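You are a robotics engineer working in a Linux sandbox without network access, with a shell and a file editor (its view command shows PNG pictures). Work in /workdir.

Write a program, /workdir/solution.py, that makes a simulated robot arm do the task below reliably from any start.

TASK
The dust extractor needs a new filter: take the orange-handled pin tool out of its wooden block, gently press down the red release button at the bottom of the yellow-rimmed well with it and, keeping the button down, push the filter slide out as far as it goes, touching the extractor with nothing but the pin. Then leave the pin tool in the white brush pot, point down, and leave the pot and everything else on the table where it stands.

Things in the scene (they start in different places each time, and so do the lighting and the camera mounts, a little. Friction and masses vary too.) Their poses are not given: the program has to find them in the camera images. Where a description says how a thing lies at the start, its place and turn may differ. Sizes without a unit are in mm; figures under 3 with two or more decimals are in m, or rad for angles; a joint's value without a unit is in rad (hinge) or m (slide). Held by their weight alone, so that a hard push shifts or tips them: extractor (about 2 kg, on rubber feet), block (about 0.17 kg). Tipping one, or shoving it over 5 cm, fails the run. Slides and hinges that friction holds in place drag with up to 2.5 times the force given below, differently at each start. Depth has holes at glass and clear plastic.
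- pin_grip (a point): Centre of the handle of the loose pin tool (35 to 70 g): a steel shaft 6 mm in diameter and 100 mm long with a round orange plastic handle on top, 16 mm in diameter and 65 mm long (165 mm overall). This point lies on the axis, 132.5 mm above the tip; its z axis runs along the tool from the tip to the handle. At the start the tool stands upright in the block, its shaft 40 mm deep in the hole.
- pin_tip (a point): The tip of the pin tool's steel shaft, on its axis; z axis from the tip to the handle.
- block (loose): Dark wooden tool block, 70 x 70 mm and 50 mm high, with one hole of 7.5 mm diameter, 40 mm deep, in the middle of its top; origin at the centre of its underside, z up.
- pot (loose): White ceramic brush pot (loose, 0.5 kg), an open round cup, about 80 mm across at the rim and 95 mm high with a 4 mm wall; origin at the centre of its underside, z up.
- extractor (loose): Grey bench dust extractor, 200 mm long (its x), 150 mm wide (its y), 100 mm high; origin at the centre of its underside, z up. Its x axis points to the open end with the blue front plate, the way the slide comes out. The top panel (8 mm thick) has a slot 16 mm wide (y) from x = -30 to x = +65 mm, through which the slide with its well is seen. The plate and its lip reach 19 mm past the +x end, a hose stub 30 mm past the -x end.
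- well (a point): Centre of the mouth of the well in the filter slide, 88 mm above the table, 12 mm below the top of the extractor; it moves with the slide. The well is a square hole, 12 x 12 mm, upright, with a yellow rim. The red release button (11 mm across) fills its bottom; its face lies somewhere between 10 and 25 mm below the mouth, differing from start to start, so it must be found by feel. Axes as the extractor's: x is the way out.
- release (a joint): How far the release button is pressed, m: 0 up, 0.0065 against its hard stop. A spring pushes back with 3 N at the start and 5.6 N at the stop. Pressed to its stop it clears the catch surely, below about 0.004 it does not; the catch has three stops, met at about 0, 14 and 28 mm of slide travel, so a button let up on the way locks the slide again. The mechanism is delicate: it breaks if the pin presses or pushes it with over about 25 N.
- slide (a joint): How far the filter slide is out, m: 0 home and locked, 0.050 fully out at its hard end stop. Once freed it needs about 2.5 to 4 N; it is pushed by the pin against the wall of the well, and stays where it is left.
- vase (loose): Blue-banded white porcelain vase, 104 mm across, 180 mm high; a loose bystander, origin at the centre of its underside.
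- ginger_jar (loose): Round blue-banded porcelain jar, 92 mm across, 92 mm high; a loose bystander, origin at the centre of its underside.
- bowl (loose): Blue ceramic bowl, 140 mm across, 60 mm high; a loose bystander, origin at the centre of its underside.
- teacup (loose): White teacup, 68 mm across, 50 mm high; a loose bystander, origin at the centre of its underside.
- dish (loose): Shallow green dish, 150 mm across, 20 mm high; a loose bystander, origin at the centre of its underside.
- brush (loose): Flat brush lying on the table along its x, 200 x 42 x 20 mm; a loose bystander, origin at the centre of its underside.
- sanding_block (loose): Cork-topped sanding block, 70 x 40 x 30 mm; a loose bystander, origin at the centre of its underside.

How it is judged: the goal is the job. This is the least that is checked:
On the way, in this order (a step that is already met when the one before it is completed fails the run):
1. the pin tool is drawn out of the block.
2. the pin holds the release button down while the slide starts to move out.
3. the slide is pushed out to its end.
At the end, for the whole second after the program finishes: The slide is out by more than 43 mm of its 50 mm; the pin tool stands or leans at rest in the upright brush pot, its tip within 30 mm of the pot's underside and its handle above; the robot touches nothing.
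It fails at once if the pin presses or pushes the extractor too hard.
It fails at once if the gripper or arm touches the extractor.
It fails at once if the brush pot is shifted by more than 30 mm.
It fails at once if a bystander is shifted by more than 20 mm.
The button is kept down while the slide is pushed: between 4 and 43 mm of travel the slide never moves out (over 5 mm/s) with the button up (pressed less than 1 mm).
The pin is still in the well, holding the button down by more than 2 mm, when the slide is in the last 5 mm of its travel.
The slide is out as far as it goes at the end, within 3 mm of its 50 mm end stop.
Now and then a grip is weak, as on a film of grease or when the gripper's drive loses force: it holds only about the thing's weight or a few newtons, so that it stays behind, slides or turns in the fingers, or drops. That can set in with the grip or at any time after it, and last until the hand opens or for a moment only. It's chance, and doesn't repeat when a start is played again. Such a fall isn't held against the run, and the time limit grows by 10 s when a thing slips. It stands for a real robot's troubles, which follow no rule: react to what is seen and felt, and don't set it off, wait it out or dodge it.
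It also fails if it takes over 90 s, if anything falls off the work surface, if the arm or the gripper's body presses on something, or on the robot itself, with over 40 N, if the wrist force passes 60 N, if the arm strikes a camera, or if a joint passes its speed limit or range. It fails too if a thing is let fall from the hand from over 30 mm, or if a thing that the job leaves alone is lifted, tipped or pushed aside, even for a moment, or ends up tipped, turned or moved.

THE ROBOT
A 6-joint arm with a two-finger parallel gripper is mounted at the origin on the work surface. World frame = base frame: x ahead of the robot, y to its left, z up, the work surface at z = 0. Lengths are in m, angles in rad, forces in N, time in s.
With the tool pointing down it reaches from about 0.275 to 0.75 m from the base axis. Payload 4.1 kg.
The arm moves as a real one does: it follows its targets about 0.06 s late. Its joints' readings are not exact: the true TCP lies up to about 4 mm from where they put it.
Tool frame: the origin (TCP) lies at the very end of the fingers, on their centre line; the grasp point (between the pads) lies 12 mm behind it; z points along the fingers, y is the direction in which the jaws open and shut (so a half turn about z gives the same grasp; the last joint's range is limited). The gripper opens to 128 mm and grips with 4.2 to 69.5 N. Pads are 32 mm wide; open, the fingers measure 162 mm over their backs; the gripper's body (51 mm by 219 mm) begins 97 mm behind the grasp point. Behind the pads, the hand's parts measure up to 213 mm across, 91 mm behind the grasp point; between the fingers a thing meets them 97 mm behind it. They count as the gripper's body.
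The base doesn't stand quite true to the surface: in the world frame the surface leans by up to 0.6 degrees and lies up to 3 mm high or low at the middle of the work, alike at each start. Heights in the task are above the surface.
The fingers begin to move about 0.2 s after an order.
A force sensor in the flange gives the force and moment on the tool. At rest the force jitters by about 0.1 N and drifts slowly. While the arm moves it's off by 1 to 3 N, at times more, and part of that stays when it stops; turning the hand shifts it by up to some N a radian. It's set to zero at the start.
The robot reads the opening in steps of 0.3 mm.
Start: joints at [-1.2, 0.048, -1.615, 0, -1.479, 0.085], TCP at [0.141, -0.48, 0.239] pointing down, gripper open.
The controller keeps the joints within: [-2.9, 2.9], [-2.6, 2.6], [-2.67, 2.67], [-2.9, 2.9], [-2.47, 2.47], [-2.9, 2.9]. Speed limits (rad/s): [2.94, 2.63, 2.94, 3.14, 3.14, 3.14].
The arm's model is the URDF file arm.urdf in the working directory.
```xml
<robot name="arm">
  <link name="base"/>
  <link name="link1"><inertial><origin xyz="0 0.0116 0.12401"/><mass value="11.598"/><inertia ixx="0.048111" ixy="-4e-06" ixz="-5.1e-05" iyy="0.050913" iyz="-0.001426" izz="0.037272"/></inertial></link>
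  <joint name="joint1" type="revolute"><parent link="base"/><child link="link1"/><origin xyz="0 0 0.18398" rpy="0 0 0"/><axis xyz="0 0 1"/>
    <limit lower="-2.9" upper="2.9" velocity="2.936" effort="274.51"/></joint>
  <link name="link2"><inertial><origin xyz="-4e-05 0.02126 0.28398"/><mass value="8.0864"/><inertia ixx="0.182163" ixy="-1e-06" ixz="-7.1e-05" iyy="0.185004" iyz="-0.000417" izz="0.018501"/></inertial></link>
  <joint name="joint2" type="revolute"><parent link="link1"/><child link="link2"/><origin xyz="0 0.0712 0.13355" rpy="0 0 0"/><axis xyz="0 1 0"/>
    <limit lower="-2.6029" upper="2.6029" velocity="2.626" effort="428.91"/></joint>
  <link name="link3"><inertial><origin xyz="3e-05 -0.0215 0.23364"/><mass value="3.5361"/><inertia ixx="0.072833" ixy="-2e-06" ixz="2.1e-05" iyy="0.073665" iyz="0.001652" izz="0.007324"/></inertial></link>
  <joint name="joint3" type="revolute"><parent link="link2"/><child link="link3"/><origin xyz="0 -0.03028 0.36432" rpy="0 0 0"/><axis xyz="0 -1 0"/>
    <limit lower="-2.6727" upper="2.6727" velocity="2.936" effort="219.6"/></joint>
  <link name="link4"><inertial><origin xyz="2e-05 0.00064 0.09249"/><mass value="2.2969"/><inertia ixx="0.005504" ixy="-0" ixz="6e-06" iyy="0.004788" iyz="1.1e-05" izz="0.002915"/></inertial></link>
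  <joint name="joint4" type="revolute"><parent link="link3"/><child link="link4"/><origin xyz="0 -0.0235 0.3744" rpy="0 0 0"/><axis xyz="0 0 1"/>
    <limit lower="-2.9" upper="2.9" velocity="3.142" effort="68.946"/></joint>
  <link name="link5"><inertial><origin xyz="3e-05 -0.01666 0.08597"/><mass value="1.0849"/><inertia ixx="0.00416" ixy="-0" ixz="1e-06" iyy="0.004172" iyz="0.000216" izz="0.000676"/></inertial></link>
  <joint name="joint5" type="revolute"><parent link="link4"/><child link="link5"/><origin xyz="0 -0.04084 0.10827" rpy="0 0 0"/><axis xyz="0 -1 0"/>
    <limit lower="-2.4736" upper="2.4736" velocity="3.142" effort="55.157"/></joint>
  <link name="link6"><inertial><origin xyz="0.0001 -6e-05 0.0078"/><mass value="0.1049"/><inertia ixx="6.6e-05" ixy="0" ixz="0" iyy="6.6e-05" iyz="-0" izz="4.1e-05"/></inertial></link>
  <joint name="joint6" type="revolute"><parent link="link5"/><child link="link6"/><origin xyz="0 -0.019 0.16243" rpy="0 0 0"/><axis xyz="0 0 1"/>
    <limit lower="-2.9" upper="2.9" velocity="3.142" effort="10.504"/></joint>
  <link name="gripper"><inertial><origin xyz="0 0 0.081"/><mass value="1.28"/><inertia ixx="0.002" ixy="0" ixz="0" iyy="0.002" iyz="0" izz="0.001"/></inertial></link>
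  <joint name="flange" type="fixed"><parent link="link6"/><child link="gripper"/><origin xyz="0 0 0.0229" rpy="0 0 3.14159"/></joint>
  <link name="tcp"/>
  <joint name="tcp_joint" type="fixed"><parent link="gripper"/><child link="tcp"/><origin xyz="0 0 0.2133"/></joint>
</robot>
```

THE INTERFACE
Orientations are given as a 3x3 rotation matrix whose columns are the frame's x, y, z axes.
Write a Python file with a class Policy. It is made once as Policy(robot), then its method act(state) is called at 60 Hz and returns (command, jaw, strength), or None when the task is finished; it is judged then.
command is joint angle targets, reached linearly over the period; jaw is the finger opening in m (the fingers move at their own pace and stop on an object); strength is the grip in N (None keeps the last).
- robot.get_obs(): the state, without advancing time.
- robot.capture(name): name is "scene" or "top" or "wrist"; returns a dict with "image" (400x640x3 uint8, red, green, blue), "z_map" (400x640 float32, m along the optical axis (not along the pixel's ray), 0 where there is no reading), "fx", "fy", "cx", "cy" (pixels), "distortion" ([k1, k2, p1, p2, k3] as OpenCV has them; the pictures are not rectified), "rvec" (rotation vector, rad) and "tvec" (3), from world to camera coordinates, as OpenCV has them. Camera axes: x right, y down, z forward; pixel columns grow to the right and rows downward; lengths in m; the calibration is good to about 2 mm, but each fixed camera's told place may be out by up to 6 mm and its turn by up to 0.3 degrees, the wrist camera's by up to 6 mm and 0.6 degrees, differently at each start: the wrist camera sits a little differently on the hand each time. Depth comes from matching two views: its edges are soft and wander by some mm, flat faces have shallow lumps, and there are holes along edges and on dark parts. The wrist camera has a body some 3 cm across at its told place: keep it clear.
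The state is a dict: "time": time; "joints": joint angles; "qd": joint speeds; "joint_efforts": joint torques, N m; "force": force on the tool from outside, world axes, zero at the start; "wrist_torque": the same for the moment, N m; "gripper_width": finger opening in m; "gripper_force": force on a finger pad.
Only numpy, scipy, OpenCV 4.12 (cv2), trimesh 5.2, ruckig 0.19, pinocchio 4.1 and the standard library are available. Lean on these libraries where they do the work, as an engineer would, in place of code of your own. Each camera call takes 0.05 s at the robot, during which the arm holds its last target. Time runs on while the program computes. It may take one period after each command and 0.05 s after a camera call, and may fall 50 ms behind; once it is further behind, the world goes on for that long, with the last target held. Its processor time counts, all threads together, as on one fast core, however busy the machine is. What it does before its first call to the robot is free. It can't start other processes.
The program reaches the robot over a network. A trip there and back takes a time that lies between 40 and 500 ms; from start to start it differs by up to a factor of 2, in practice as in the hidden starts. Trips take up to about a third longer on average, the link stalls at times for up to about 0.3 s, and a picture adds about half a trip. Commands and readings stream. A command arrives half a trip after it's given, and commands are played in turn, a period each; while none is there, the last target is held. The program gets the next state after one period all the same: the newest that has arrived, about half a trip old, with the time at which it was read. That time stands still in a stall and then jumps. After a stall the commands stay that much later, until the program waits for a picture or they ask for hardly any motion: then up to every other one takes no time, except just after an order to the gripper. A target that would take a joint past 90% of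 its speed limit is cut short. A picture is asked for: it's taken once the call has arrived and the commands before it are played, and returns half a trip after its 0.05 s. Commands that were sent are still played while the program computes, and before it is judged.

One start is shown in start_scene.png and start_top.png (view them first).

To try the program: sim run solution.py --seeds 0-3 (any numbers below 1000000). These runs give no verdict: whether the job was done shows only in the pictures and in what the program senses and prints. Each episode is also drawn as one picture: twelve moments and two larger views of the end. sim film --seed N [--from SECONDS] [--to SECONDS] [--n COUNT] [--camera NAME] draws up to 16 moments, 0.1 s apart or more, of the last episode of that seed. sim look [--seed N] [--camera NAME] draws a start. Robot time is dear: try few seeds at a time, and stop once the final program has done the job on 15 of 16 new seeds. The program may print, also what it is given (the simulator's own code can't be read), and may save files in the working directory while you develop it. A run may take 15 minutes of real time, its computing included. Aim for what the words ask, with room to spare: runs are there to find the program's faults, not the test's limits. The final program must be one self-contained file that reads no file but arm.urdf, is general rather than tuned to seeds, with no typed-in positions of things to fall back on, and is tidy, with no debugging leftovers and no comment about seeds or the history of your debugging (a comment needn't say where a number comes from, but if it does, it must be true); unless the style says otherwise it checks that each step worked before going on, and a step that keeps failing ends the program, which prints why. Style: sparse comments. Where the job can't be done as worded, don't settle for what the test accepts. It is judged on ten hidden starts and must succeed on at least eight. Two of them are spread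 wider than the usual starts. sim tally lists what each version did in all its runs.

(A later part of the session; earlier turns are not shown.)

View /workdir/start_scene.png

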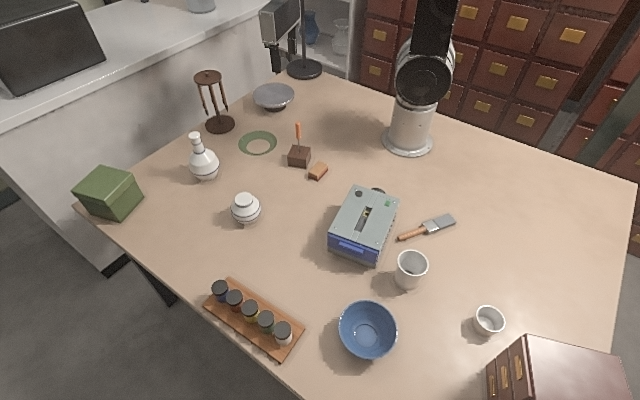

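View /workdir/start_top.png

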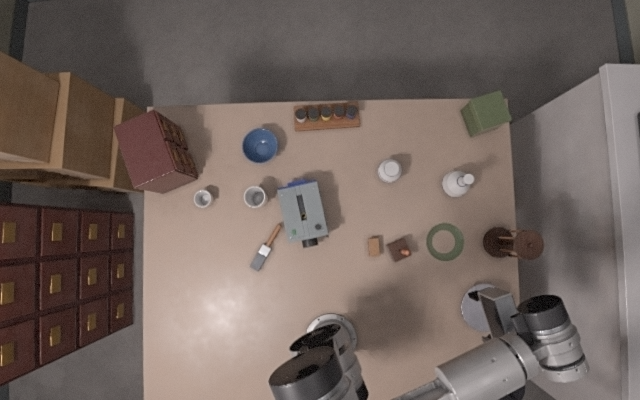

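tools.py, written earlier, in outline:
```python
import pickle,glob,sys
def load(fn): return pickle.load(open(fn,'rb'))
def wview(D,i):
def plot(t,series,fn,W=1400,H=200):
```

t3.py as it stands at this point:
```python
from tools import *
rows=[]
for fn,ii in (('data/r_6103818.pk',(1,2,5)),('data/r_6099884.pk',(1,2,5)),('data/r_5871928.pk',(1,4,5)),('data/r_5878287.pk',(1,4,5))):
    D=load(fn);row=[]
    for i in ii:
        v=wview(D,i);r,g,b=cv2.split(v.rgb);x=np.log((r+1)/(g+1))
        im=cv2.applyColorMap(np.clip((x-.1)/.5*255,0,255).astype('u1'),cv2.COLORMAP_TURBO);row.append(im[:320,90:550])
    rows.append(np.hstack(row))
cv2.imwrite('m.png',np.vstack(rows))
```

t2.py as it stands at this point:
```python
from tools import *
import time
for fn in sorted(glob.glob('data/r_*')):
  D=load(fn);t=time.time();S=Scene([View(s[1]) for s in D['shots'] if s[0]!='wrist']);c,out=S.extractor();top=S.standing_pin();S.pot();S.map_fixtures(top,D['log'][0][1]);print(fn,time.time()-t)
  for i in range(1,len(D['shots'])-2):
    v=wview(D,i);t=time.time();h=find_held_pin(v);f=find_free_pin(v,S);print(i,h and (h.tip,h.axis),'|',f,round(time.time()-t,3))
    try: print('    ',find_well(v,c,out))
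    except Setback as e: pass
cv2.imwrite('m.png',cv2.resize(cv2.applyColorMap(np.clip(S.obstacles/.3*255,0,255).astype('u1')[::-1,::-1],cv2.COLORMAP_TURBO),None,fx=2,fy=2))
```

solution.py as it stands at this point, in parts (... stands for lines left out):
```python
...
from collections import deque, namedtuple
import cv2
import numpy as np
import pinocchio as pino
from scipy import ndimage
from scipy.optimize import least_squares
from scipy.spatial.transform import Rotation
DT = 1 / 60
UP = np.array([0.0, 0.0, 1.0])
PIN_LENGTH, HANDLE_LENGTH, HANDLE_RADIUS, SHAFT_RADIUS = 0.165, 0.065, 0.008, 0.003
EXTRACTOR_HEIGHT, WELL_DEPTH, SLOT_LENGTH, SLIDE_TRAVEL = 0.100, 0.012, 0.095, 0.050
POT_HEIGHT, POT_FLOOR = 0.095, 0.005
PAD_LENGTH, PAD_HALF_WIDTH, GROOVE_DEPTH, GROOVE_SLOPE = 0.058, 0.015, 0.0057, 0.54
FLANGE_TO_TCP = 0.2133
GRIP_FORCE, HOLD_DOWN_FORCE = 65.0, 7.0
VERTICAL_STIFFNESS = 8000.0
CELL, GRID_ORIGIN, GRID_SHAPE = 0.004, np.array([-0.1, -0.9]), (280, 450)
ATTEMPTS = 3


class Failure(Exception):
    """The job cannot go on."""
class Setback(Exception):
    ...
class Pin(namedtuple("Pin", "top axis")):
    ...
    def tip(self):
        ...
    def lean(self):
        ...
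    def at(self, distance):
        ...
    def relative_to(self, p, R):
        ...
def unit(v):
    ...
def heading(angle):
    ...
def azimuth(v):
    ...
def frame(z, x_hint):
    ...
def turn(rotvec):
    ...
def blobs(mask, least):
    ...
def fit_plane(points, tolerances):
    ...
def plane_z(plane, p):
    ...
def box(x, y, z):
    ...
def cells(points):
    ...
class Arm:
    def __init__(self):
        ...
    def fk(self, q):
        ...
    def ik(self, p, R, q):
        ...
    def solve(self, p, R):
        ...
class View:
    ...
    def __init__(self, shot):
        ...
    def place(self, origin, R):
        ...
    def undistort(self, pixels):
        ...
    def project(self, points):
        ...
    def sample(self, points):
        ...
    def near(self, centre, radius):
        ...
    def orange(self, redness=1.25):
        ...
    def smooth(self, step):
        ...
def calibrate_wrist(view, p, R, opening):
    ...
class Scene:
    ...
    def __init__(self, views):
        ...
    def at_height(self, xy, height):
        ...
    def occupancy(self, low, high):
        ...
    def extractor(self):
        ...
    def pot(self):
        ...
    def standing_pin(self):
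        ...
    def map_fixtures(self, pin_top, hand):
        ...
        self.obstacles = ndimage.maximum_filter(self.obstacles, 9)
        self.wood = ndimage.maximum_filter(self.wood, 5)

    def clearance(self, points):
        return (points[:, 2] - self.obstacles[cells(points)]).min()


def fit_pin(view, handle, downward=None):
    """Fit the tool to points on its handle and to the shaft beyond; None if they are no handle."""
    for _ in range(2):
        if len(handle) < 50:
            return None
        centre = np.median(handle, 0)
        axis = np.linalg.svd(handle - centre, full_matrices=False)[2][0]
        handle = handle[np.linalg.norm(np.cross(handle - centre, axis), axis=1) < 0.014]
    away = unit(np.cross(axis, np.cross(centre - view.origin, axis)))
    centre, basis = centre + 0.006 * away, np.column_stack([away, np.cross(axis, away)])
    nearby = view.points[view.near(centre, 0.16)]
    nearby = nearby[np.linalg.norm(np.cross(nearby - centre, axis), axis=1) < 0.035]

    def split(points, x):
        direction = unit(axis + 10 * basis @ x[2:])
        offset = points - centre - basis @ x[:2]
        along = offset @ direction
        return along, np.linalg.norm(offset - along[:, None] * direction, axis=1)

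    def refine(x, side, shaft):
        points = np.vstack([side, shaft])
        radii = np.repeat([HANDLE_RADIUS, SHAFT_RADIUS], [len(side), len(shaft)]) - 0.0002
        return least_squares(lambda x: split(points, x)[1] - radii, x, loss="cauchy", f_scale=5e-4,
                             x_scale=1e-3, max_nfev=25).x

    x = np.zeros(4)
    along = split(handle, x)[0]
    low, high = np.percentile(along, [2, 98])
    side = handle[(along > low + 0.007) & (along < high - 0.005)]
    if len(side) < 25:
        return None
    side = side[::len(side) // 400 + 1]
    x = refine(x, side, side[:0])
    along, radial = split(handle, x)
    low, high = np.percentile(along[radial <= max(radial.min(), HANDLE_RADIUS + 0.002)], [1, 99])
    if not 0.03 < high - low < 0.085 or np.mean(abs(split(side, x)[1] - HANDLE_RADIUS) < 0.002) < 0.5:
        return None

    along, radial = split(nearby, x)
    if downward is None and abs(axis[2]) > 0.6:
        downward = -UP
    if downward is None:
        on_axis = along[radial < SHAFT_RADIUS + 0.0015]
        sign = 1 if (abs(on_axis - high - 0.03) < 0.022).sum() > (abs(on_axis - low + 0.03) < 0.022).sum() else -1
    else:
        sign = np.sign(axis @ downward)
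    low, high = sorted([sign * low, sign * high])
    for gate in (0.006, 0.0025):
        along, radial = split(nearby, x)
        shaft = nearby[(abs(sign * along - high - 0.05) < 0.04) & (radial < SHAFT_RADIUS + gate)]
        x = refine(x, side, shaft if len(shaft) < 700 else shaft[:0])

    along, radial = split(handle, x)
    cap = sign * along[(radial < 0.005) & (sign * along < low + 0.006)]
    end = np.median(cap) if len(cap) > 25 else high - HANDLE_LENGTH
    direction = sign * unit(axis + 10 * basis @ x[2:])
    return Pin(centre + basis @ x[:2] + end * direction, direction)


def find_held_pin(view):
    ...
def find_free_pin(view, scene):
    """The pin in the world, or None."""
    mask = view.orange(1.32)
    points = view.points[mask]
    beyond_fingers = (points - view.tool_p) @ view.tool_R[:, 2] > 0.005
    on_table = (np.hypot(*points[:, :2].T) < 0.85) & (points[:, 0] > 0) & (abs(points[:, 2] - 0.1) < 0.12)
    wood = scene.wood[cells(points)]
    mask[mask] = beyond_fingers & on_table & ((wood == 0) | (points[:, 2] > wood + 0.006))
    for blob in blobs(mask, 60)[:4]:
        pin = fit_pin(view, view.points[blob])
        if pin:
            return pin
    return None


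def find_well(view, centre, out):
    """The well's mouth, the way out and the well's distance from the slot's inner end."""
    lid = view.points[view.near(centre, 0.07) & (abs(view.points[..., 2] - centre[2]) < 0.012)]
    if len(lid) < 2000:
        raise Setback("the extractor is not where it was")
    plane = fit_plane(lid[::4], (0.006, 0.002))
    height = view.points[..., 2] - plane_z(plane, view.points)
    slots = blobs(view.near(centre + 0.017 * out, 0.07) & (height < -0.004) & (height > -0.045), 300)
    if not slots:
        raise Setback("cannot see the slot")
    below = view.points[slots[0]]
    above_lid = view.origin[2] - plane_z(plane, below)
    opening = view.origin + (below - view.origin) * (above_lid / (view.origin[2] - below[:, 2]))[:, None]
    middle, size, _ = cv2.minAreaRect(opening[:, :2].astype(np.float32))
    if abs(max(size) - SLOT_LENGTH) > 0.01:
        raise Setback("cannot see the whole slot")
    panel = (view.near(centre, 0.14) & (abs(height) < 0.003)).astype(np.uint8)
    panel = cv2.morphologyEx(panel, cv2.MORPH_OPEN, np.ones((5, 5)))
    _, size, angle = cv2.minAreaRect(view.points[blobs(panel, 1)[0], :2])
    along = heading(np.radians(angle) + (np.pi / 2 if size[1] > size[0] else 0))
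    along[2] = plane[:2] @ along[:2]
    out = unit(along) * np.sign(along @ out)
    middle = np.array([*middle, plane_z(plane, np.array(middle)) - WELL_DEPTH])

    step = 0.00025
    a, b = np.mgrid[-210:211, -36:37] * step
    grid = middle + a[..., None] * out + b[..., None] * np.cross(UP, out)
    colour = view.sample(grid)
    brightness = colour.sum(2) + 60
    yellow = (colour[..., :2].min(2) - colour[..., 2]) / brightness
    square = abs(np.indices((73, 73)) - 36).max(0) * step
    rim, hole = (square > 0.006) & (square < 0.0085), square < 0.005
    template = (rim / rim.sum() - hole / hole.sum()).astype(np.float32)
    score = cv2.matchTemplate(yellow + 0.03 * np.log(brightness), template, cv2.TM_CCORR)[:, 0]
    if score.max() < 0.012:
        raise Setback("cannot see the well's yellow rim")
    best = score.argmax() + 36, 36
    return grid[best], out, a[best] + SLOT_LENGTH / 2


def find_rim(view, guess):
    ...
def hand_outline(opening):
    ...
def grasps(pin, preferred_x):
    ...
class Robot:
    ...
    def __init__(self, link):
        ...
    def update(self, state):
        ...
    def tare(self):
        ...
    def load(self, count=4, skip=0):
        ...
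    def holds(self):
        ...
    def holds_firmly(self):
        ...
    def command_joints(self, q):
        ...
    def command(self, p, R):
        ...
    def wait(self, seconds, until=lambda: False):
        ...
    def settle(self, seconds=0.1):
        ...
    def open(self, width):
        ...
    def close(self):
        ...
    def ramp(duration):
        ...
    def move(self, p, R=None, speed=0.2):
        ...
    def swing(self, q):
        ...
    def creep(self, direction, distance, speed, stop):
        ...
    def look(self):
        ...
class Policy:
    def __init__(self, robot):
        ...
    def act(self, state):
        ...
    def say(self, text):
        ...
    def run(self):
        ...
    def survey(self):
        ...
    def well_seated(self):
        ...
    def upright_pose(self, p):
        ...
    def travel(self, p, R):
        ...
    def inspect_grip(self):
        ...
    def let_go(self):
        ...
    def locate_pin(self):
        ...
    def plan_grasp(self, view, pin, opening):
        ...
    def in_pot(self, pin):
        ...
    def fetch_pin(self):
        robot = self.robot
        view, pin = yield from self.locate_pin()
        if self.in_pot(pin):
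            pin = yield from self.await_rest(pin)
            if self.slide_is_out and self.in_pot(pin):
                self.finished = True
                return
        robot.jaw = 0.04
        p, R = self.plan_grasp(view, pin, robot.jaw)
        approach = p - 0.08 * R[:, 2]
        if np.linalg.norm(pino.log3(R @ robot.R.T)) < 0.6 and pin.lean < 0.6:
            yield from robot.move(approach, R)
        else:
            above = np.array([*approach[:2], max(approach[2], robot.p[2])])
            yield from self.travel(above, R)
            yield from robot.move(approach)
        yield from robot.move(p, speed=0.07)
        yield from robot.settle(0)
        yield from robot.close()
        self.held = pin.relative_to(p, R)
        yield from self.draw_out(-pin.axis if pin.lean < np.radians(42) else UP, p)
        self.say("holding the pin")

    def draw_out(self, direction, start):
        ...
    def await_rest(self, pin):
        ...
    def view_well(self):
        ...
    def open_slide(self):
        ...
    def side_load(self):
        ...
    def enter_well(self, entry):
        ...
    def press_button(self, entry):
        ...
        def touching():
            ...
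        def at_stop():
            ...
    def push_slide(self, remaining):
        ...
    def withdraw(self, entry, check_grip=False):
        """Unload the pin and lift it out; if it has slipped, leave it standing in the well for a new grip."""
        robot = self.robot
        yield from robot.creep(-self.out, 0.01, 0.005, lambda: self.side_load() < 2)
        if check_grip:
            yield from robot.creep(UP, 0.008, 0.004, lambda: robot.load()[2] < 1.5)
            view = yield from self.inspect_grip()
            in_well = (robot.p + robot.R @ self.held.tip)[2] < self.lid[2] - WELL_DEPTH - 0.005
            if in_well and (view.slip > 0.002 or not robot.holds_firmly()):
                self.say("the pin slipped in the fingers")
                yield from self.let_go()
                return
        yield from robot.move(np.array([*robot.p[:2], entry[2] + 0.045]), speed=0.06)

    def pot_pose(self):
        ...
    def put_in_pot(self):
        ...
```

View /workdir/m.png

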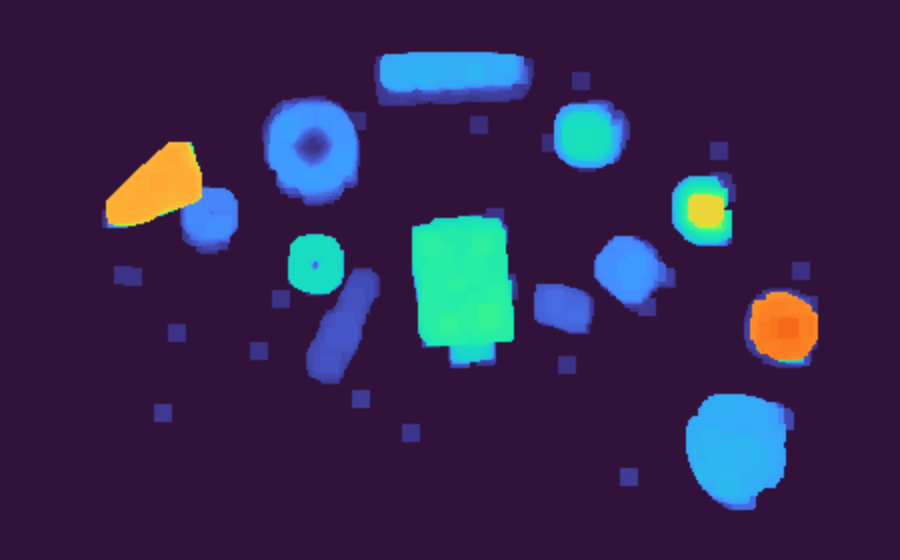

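```bash
cd /workdir; cat > t3.py <<'E'
from tools import *
rows=[]
for fn,i in (('data/r_6103818.pk',1),('data/r_6099884.pk',1),('data/r_5871928.pk',1),('data/r_5878287.pk',1),('data/r_6099884.pk',7),('data/r_5878287.pk',3)):
    D=load(fn);v=wview(D,i)
    P=(v.points-v.tool_p)@v.tool_R*1000;o=v.orange(1.32);row=[]
    for a,b in((0,2),(1,2)):
        m=v.valid&(abs(P[...,0])<35)&(abs(P[...,1])<22)&(P[...,2]<165)&(P[...,2]>-75)
        Q=P[m];im=np.full((720,220,3),255,'u1')
        u=(110+Q[:,a]*3).astype(int).clip(0,218);w=(220+Q[:,b]*3).astype(int).clip(0,718)
        for du in(0,1):im[w,u+du]=np.where(o[m][:,None],[0,0,255],0)
        row.append(im)
    rows.append(np.hstack(row))
cv2.imwrite('m.png',np.vstack([np.hstack(rows[:3]),np.hstack(rows[3:])]))
E
python t3.py
```

View /workdir/m.png

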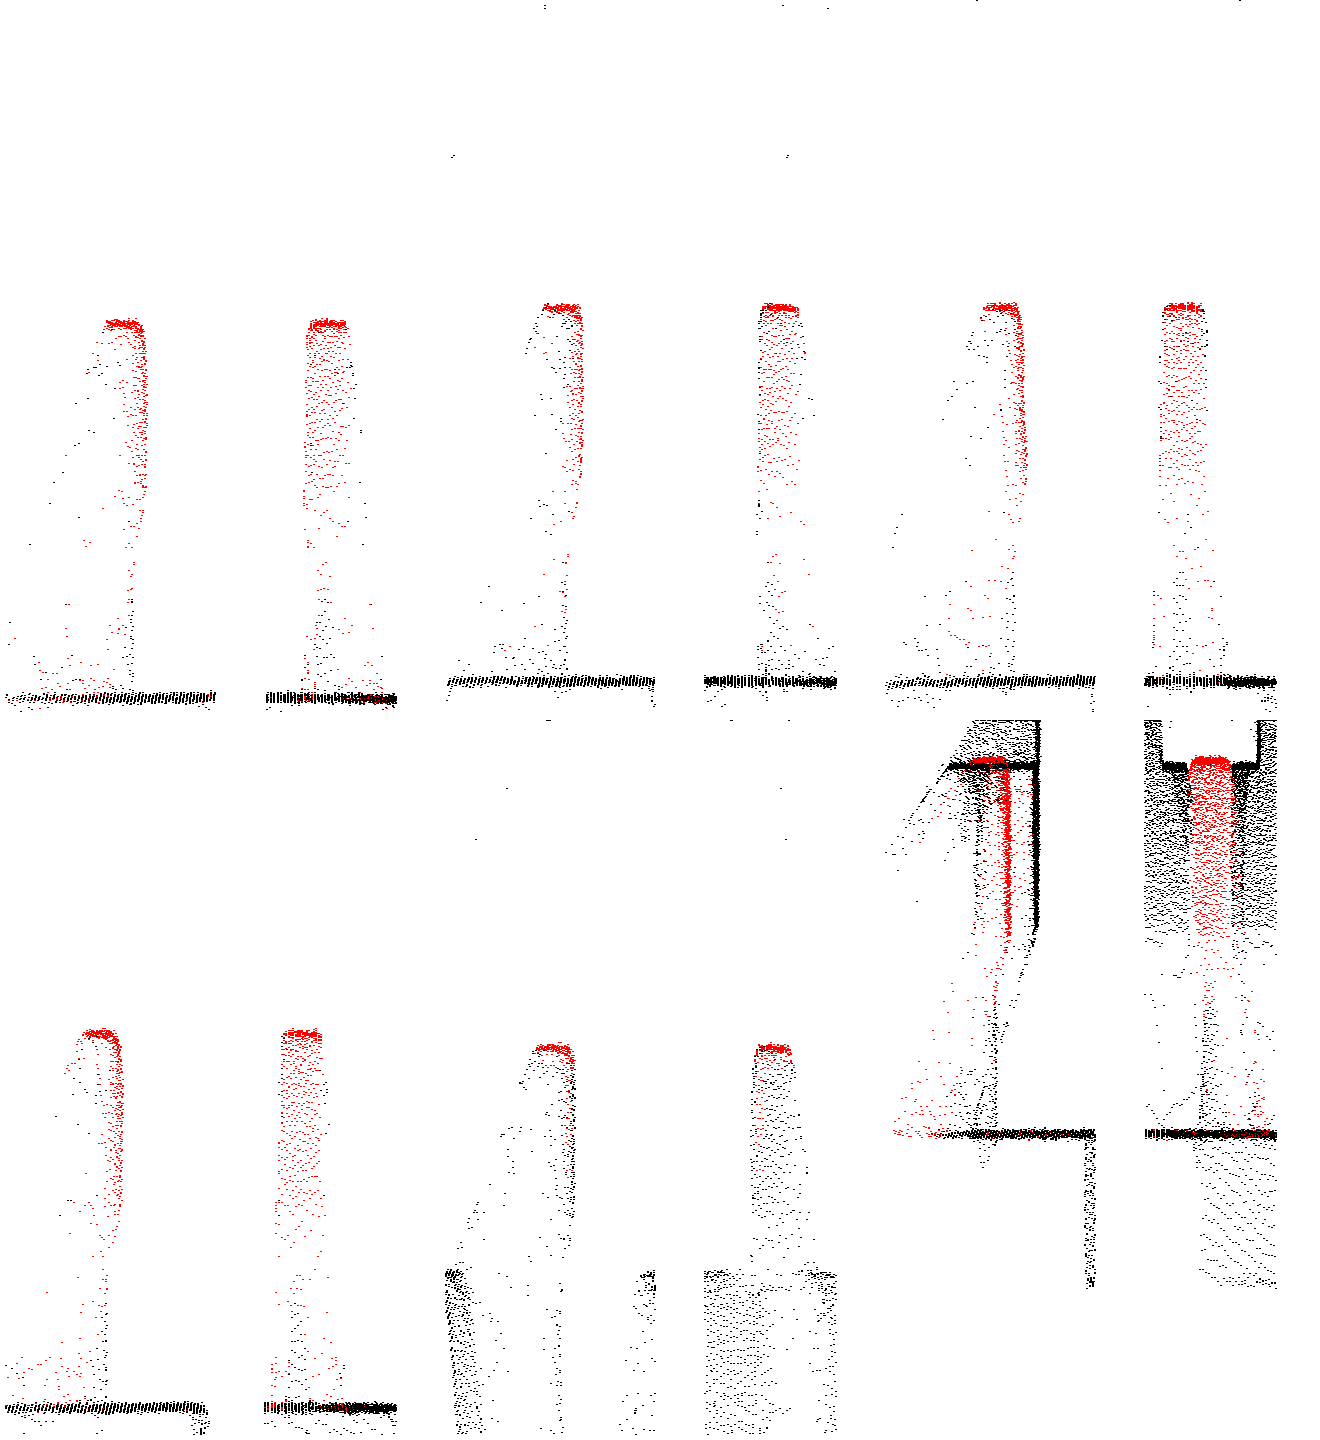

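```bash
cd /workdir; python - <<'E'
s=open('p1.py').read()
a=s.index('def fit_pin');b=s.index('    def split(points, x)')
s=s[:a]+'''def fit_pin(view, handle, downward=None):
    """Fit the tool to points on its handle and to the shaft beyond; None if they are no handle."""
    for _ in range(3):
        if len(handle) < 50:
            return None
        centre = np.median(handle, 0)
        axis = np.linalg.svd(handle - centre, full_matrices=False)[2][0]
        along = (handle - centre) @ axis
        ordered = np.sort(along)
        first = ordered[np.argmax(np.searchsorted(ordered, ordered + 0.07) - np.arange(len(ordered)))]
        close = np.linalg.norm(np.cross(handle - centre, axis), axis=1) < 0.016
        handle = handle[close & (along >= first) & (along <= first + 0.07)]
    away = unit(np.cross(axis, np.cross(centre - view.origin, axis)))
    centre, basis = centre + 0.006 * away, np.column_stack([away, np.cross(axis, away)])
    nearby = view.points[view.near(centre, 0.16)]
    nearby = nearby[np.linalg.norm(np.cross(nearby - centre, axis), axis=1) < 0.04]

'''+s[b:]
s=s.replace('''    if not 0.03 < high - low < 0.085 or np.mean(abs(split(side, x)[1] - HANDLE_RADIUS) < 0.002) < 0.5:
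''','''    if high - low < 0.02 or np.mean(abs(split(side, x)[1] - HANDLE_RADIUS) < 0.002) < 0.5:
''')
s=s.replace('''        pin = fit_pin(view, view.points[blob])
        if pin:
            return pin
''','''        rough = fit_pin(view, view.points[blob])
        if rough:
            # Reflections can bleach the handle, so the second fit takes its points by place, not colour.
            points = view.points[view.near(rough.top, 0.09)]
            along = (points - rough.top) @ rough.axis
            radial = np.linalg.norm(np.cross(points - rough.top, rough.axis), axis=1)
            inside = (radial < HANDLE_RADIUS + 0.002) & (along > -0.005) & (along < HANDLE_LENGTH + 0.003)
            return fit_pin(view, points[inside], rough.axis) or rough
''')
open('p1.py','w').write(s)
E
cat p1.py p2.py > solution.py; python t2.py | grep -v '^   '
```

```text
data/r_5871928.pk 0.12449932098388672
1 (array([ 0.0105, -0.0077,  0.1536]), array([0.018 , 0.0365, 0.9992])) | Pin(top=array([ 0.5628, -0.3129,  0.1726]), axis=array([-0.0236,  0.0114, -0.9997])) 0.092
2 (array([ 0.001 , -0.0006,  0.105 ]), array([0.01  , 0.0011, 0.9999])) | None 0.031
3 (array([ 0.001 , -0.0005,  0.1051]), array([ 0.0107, -0.0021,  0.9999])) | None 0.03
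4 (array([ 0.0008, -0.0006,  0.1052]), array([ 0.009 , -0.0017,  1.    ])) | None 0.026
5 (array([ 0.0008, -0.    ,  0.1051]), array([0.0093, 0.0029, 1.    ])) | None 0.029
6 (array([ 0.0006, -0.0008,  0.1051]), array([ 0.0082, -0.0027,  1.    ])) | None 0.026
7 (array([ 0.0009, -0.001 ,  0.1051]), array([ 0.01  , -0.0046,  0.9999])) | None 0.025
8 (array([ 0.0009, -0.0007,  0.1051]), array([ 0.01  , -0.0031,  0.9999])) | None 0.027
data/r_5878287.pk 0.0816805362701416
1 None | Pin(top=array([ 0.3637, -0.4231,  0.1737]), axis=array([-0.008 ,  0.0077, -0.9999])) 0.059
2 (array([-0.0003, -0.0025,  0.105 ]), array([ 0.0096, -0.0114,  0.9999])) | None 0.027
3 (array([-0.0005, -0.001 ,  0.1052]), array([ 0.0075, -0.0077,  0.9999])) | None 0.028
4 (array([-0.001 , -0.0004,  0.107 ]), array([ 0.0025, -0.0016,  1.    ])) | None 0.026
5 (array([-0.0009, -0.0002,  0.107 ]), array([0.0037, 0.0009, 1.    ])) | None 0.024
6 (array([-0.0011, -0.0004,  0.1071]), array([ 0.0017, -0.0022,  1.    ])) | None 0.027
7 (array([-0.001 ,  0.0001,  0.107 ]), array([0.0023, 0.0016, 1.    ])) | None 0.025
8 (array([-0.0008, -0.0007,  0.1071]), array([ 0.0038, -0.003 ,  1.    ])) | None 0.025
data/r_6099884.pk 0.07092046737670898
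1 (array([ 0.0106, -0.0021,  0.194 ]), array([ 0.0513, -0.0365,  0.998 ])) | Pin(top=array([ 0.6285, -0.2281,  0.1726]), axis=array([-0.0148,  0.0107, -0.9998])) 0.071
2 (array([-0.0012, -0.0019,  0.1055]), array([ 0.002 , -0.013 ,  0.9999])) | None 0.026
3 (array([-0.0013, -0.0019,  0.1054]), array([ 0.0011, -0.0134,  0.9999])) | None 0.026
4 (array([-0.0015, -0.0017,  0.1055]), array([-0.0005, -0.0122,  0.9999])) | None 0.024
5 (array([ 0.03  , -0.0112,  0.1979]), array([ 0.1854, -0.0771,  0.9796])) | Pin(top=array([0.4606, 0.2811, 0.1709]), axis=array([-0.0183,  0.0049, -0.9998])) 0.071
6 (array([ 0.0304, -0.0132,  0.1976]), array([ 0.1849, -0.0887,  0.9787])) | Pin(top=array([0.4606, 0.2814, 0.1707]), axis=array([-0.021 ,  0.0035, -0.9998])) 0.074
7 None | Pin(top=array([0.4604, 0.2799, 0.1707]), axis=array([-0.0178,  0.0134, -0.9998])) 0.061
8 None | Pin(top=array([0.4605, 0.2799, 0.1708]), axis=array([-0.0197,  0.0144, -0.9997])) 0.065
data/r_6103818.pk 0.07867169380187988
1 (array([ 0.0302, -0.01  ,  0.197 ]), array([ 0.17  , -0.0546,  0.9839])) | Pin(top=array([ 0.4786, -0.3553,  0.1729]), axis=array([-0.0112,  0.0094, -0.9999])) 0.08
2 (array([-0.0005, -0.001 ,  0.1053]), array([ 0.0034, -0.0037,  1.    ])) | None 0.028
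3 (array([-0.0003, -0.0011,  0.1053]), array([ 0.0047, -0.0051,  1.    ])) | None 0.028
4 (array([-0.0004, -0.0009,  0.1053]), array([ 0.004 , -0.0031,  1.    ])) | None 0.027
5 None | Pin(top=array([0.4855, 0.2714, 0.1704]), axis=array([-0.0168,  0.0045, -0.9998])) 0.066
6 None | Pin(top=array([0.4853, 0.2704, 0.1705]), axis=array([-0.0175,  0.0107, -0.9998])) 0.071
7 (array([ 0.0337, -0.0096,  0.1973]), array([ 0.2119, -0.0701,  0.9748])) | Pin(top=array([0.4842, 0.2719, 0.1705]), axis=array([-0.0074, -0.0007, -1.    ])) 0.088
8 None | Pin(top=array([0.4855, 0.2707, 0.1704]), axis=array([-0.0168,  0.0071, -0.9998])) 0.069
```

```bash
cd /workdir; python - <<'E'
s=open('p2.py').read()
s=s.replace('''        robot.jaw = 0.04
''','''        if pin.lean < np.radians(3.5):
            pin = Pin(pin.at(0.035) + 0.035 * UP, -UP)
        robot.jaw = 0.04
''')
open('p2.py','w').write(s)
E
cat p1.py p2.py > solution.py; cat solution.py devtail.py > dev.py; sim run dev.py --seeds 5-7
```

```text
seed 5: ran (47.89 s, 0.35 s of it while the program computed)
  peaks (forces smoothed over 0.04 s; joint_speed as a share of its limit): {'wrist_N': 14.04, 'joint_speed': 0.53}
  printed:
      9.6 s  holding the pin
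     11.4 s  the slide is 0.0 mm out
     22.7 s  button found 18 mm down and pressed
     36.1 s  the slide is 51.0 mm out
     43.9 s  pin released in the pot
     46.4 s  done: the slide is out and the pin rests in the pot
    data/r_6682070.pk
seed 6: ran (47.27 s, 0.33 s of it while the program computed)
  peaks (forces smoothed over 0.04 s; joint_speed as a share of its limit): {'wrist_N': 14.52, 'joint_speed': 0.53}
  printed:
      9.2 s  holding the pin
     10.9 s  the slide is 0.0 mm out
     21.1 s  button found 13 mm down and pressed
     35.9 s  the slide is 52.0 mm out
     43.5 s  pin released in the pot
     45.8 s  done: the slide is out and the pin rests in the pot
    data/r_6683446.pk
seed 7: ran (47.42 s, 0.3 s of it while the program computed)
  peaks (forces smoothed over 0.04 s; joint_speed as a share of its limit): {'wrist_N': 14.23, 'joint_speed': 0.62}
  printed:
      9.0 s  holding the pin
     10.8 s  the slide is 0.0 mm out
     23.4 s  button found 22 mm down and pressed
     36.0 s  the slide is 51.5 mm out
     43.4 s  pin released in the pot
     45.9 s  done: the slide is out and the pin rests in the pot
    data/r_6682855.pk
seed 5 drawn, picture: /workdir/pics/film_11_5.png
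seed 6 drawn, picture: /workdir/pics/film_11_6.png
seed 7 drawn, picture: /workdir/pics/film_11_7.png
3 run
```

```bash
cd /workdir; python -c "
from tools import *
D=load('data/r_6683446.pk');trace(D,13,36,'m.png');trace(D,4,11,'m2.png')"
```

View /workdir/m.png

View /workdir/pics/film_11_6.png

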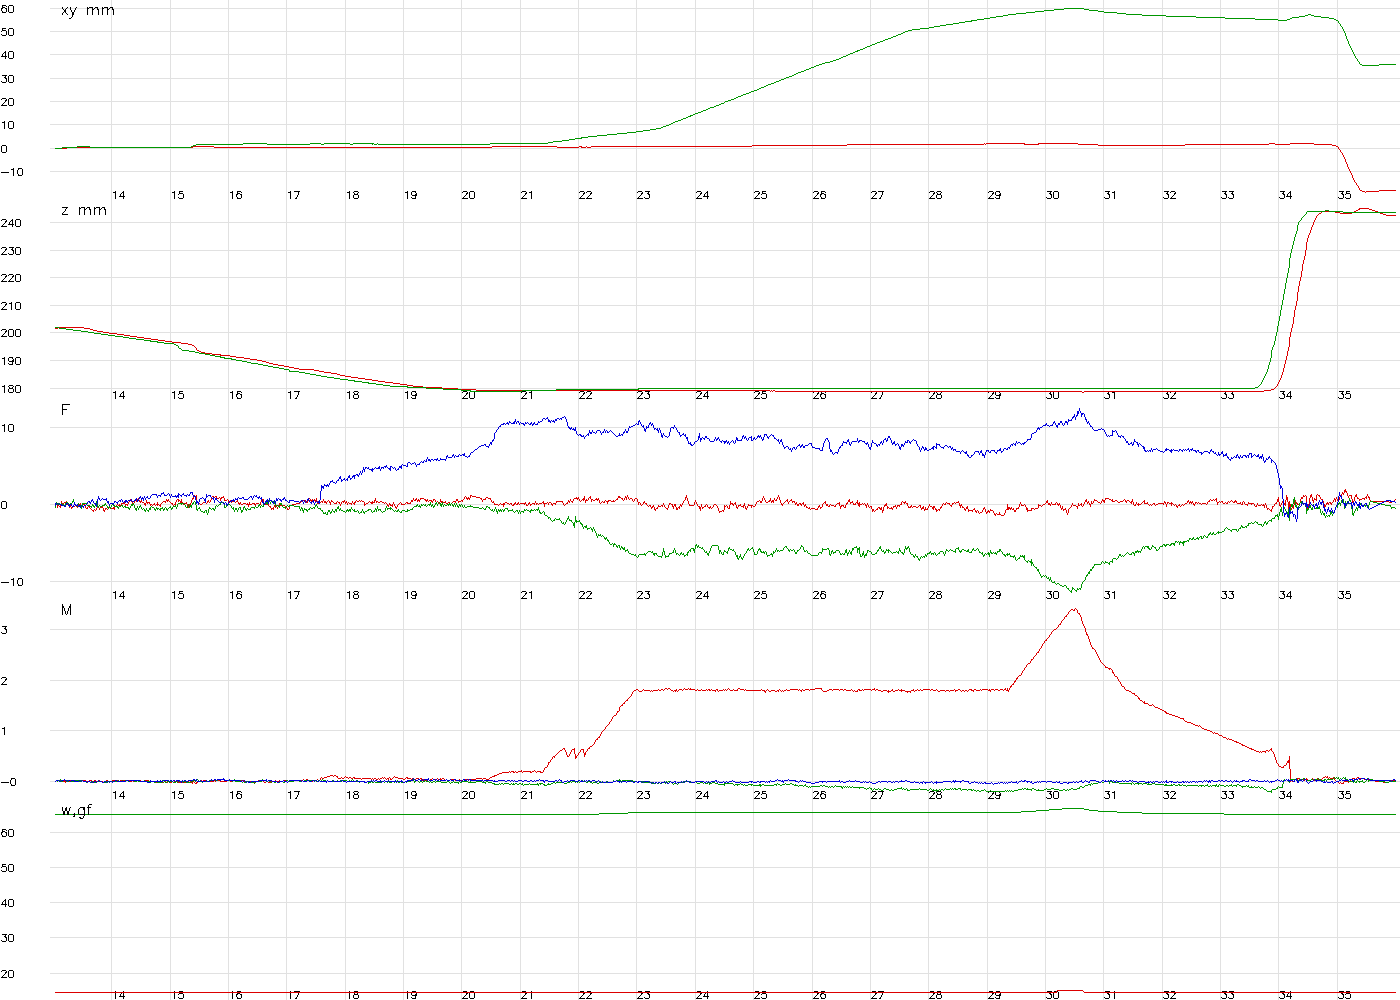

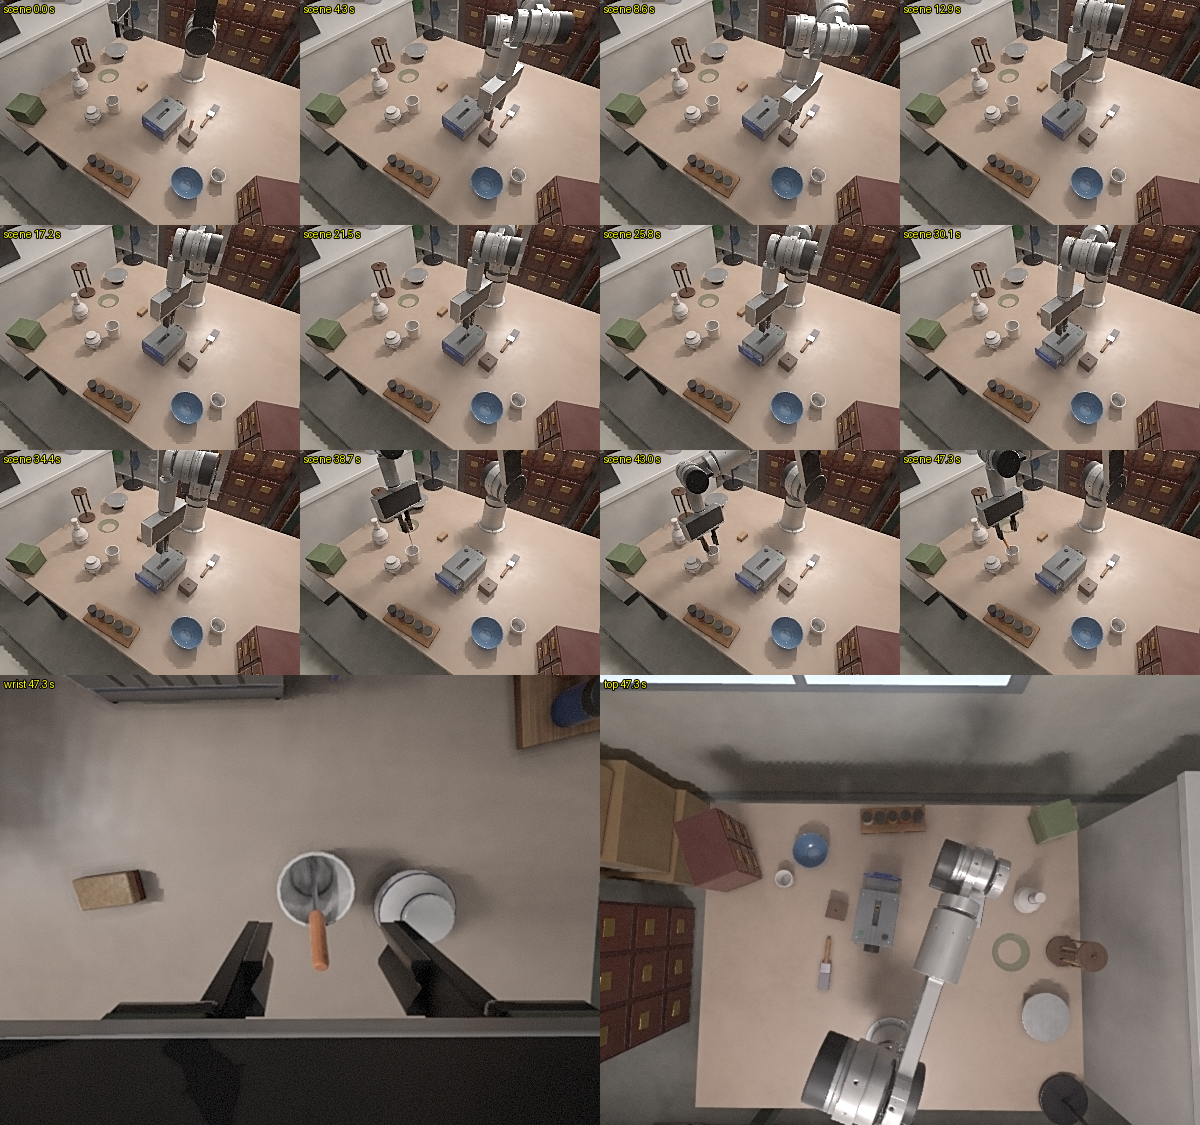

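```bash
cd /workdir; python - <<'E'
s=open('p1.py').read()
s=s.replace('''    middle, size, _ = cv2.minAreaRect(opening[:, :2].astype(np.float32))
    if abs(max(size) - SLOT_LENGTH) > 0.01:
        raise Setback("cannot see the whole slot")
''','')
s=s.replace('''    middle = np.array([*middle, plane_z(plane, np.array(middle)) - WELL_DEPTH])
''','''    axes = np.array([out, np.cross(UP, out)])
    ends = np.percentile((opening - opening.mean(0)) @ axes.T, [3, 97], axis=0)
    if abs(ends[1, 0] - ends[0, 0] - 0.94 * SLOT_LENGTH) > 0.008:
        raise Setback("cannot see the whole slot")
    middle = opening.mean(0) + ends.mean(0) @ axes - WELL_DEPTH * UP
''')
open('p1.py','w').write(s)
s=open('p2.py').read()
s=s.replace('''        yield from robot.creep(-self.out, 0.01, 0.005, lambda: self.side_load() < 2)
''','''        yield from robot.move(robot.p - np.clip(self.side_load() - 1, 0, 12) / SIDE_STIFFNESS * self.out)
        yield from robot.creep(-self.out, 0.005, 0.008, lambda: self.side_load() < 2.5)
''')
open('p2.py','w').write(s)
s=open('p1.py').read().replace("VERTICAL_STIFFNESS = 8000.0","VERTICAL_STIFFNESS, SIDE_STIFFNESS = 8000.0, 1700.0")
open('p1.py','w').write(s)
E
cat p1.py p2.py > solution.py
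cat > t4.py <<'E'
from tools import *
for fn in sorted(glob.glob('data/r_*')):
  D=load(fn);S=Scene([View(s[1]) for s in D['shots'] if s[0]!='wrist']);c,out=S.extractor();W=[]
  for i in range(1,len(D['shots'])-2):
    try: W.append(find_well(wview(D,i),c,out))
    except Setback as e: pass
  print(fn,[(round(w[2]*1e3,1),((w[0]-W[0][0])@np.c_[w[1],np.cross(UP,w[1])]*1e3).round(1).tolist()) for w in W],W[0][0])
E
python t4.py
cat > inject.py <<'E'

_Q=Policy
class Policy(_Q):
    t0=None; over=False; n=0
    def say(s,text):
        super().say(text)
        if s.t0 is None and TRIG in str(text): s.t0=s.robot.time+DELAY
    def act(s,st):
        on=s.t0 is not None and st['time']>s.t0 and not s.over
        if on and MODE=='grease' and st['gripper_force']>1: st=dict(st,gripper_force=65.)
        o=super().act(st)
        if o is None or not on: return o
        if MODE=='drop':
            s.n+=1; s.over=s.n>20; return o[0],0.03,o[2]
        if o[1]>0.02: s.over=True; return o
        return o[0],o[1],4.2
E
inj(){ (cat solution.py devtail.py; echo "MODE,TRIG,DELAY='$1','$2',$3"; cat inject.py) > dev.py; sim run dev.py --seeds $4; }; declare -f inj > inj.sh
inj grease 'button found' 3 8; inj drop 'holding the pin' 0.4 9
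```

```text
data/r_5871928.pk [(np.float64(19.0), [0.0, 0.0]), (np.float64(18.8), [-0.1, 0.0])] [0.428  0.1525 0.0889]
data/r_5878287.pk [(np.float64(19.2), [0.0, 0.0]), (np.float64(21.0), [0.4, -0.1])] [0.4779 0.0888 0.0886]
data/r_6099884.pk [(np.float64(19.0), [0.0, 0.0]), (np.float64(68.8), [49.9, 0.3]), (np.float64(68.8), [51.1, 2.9])] [0.5808 0.0864 0.0878]
data/r_6103818.pk [(np.float64(19.5), [0.0, 0.0]), (np.float64(69.5), [50.2, 0.3])] [ 0.4309 -0.0264  0.0881]
data/r_6682070.pk [(np.float64(18.0), [0.0, 0.0]), (np.float64(69.5), [51.3, -0.3])] [0.4945 0.1126 0.0881]
data/r_6682855.pk [(np.float64(17.8), [0.0, 0.0]), (np.float64(69.0), [51.0, -0.3])] [ 0.497  -0.0151  0.0872]
data/r_6683446.pk [(np.float64(17.2), [0.0, 0.0]), (np.float64(69.0), [51.0, 0.1])] [0.4695 0.0603 0.0878]
seed 8: ran (47.82 s, 0.7 s of it while the program computed)
  peaks (forces smoothed over 0.04 s; joint_speed as a share of its limit): {'wrist_N': 11.09, 'joint_speed': 0.53}
  printed:
      9.9 s  holding the pin
     12.0 s  the slide is 0.0 mm out
     22.1 s  button found 12 mm down and pressed
     29.6 s  the pin is no longer in the hand
     33.3 s  found no clear grasp on the pin
     37.6 s  found no clear grasp on the pin
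     41.9 s  found no clear grasp on the pin
     46.3 s  found no clear grasp on the pin
     46.3 s  giving up: fetch_pin keeps failing: found no clear grasp on the pin
    data/r_6771849.pk
seed 8 drawn, picture: /workdir/pics/film_12_8.png
1 run
seed 9: ran (26.83 s, 0.68 s of it while the program computed)
  peaks (forces smoothed over 0.04 s; joint_speed as a share of its limit): {'wrist_N': 2.02, 'joint_speed': 0.53}
  printed:
      8.9 s  holding the pin
     10.6 s  the pin is no longer in the hand
     13.9 s  found no clear grasp on the pin
     17.7 s  found no clear grasp on the pin
     21.5 s  found no clear grasp on the pin
     25.3 s  found no clear grasp on the pin
     25.3 s  giving up: fetch_pin keeps failing: found no clear grasp on the pin
    data/r_6801326.pk
seed 9 drawn, picture: /workdir/pics/film_13_9.png
1 run
```

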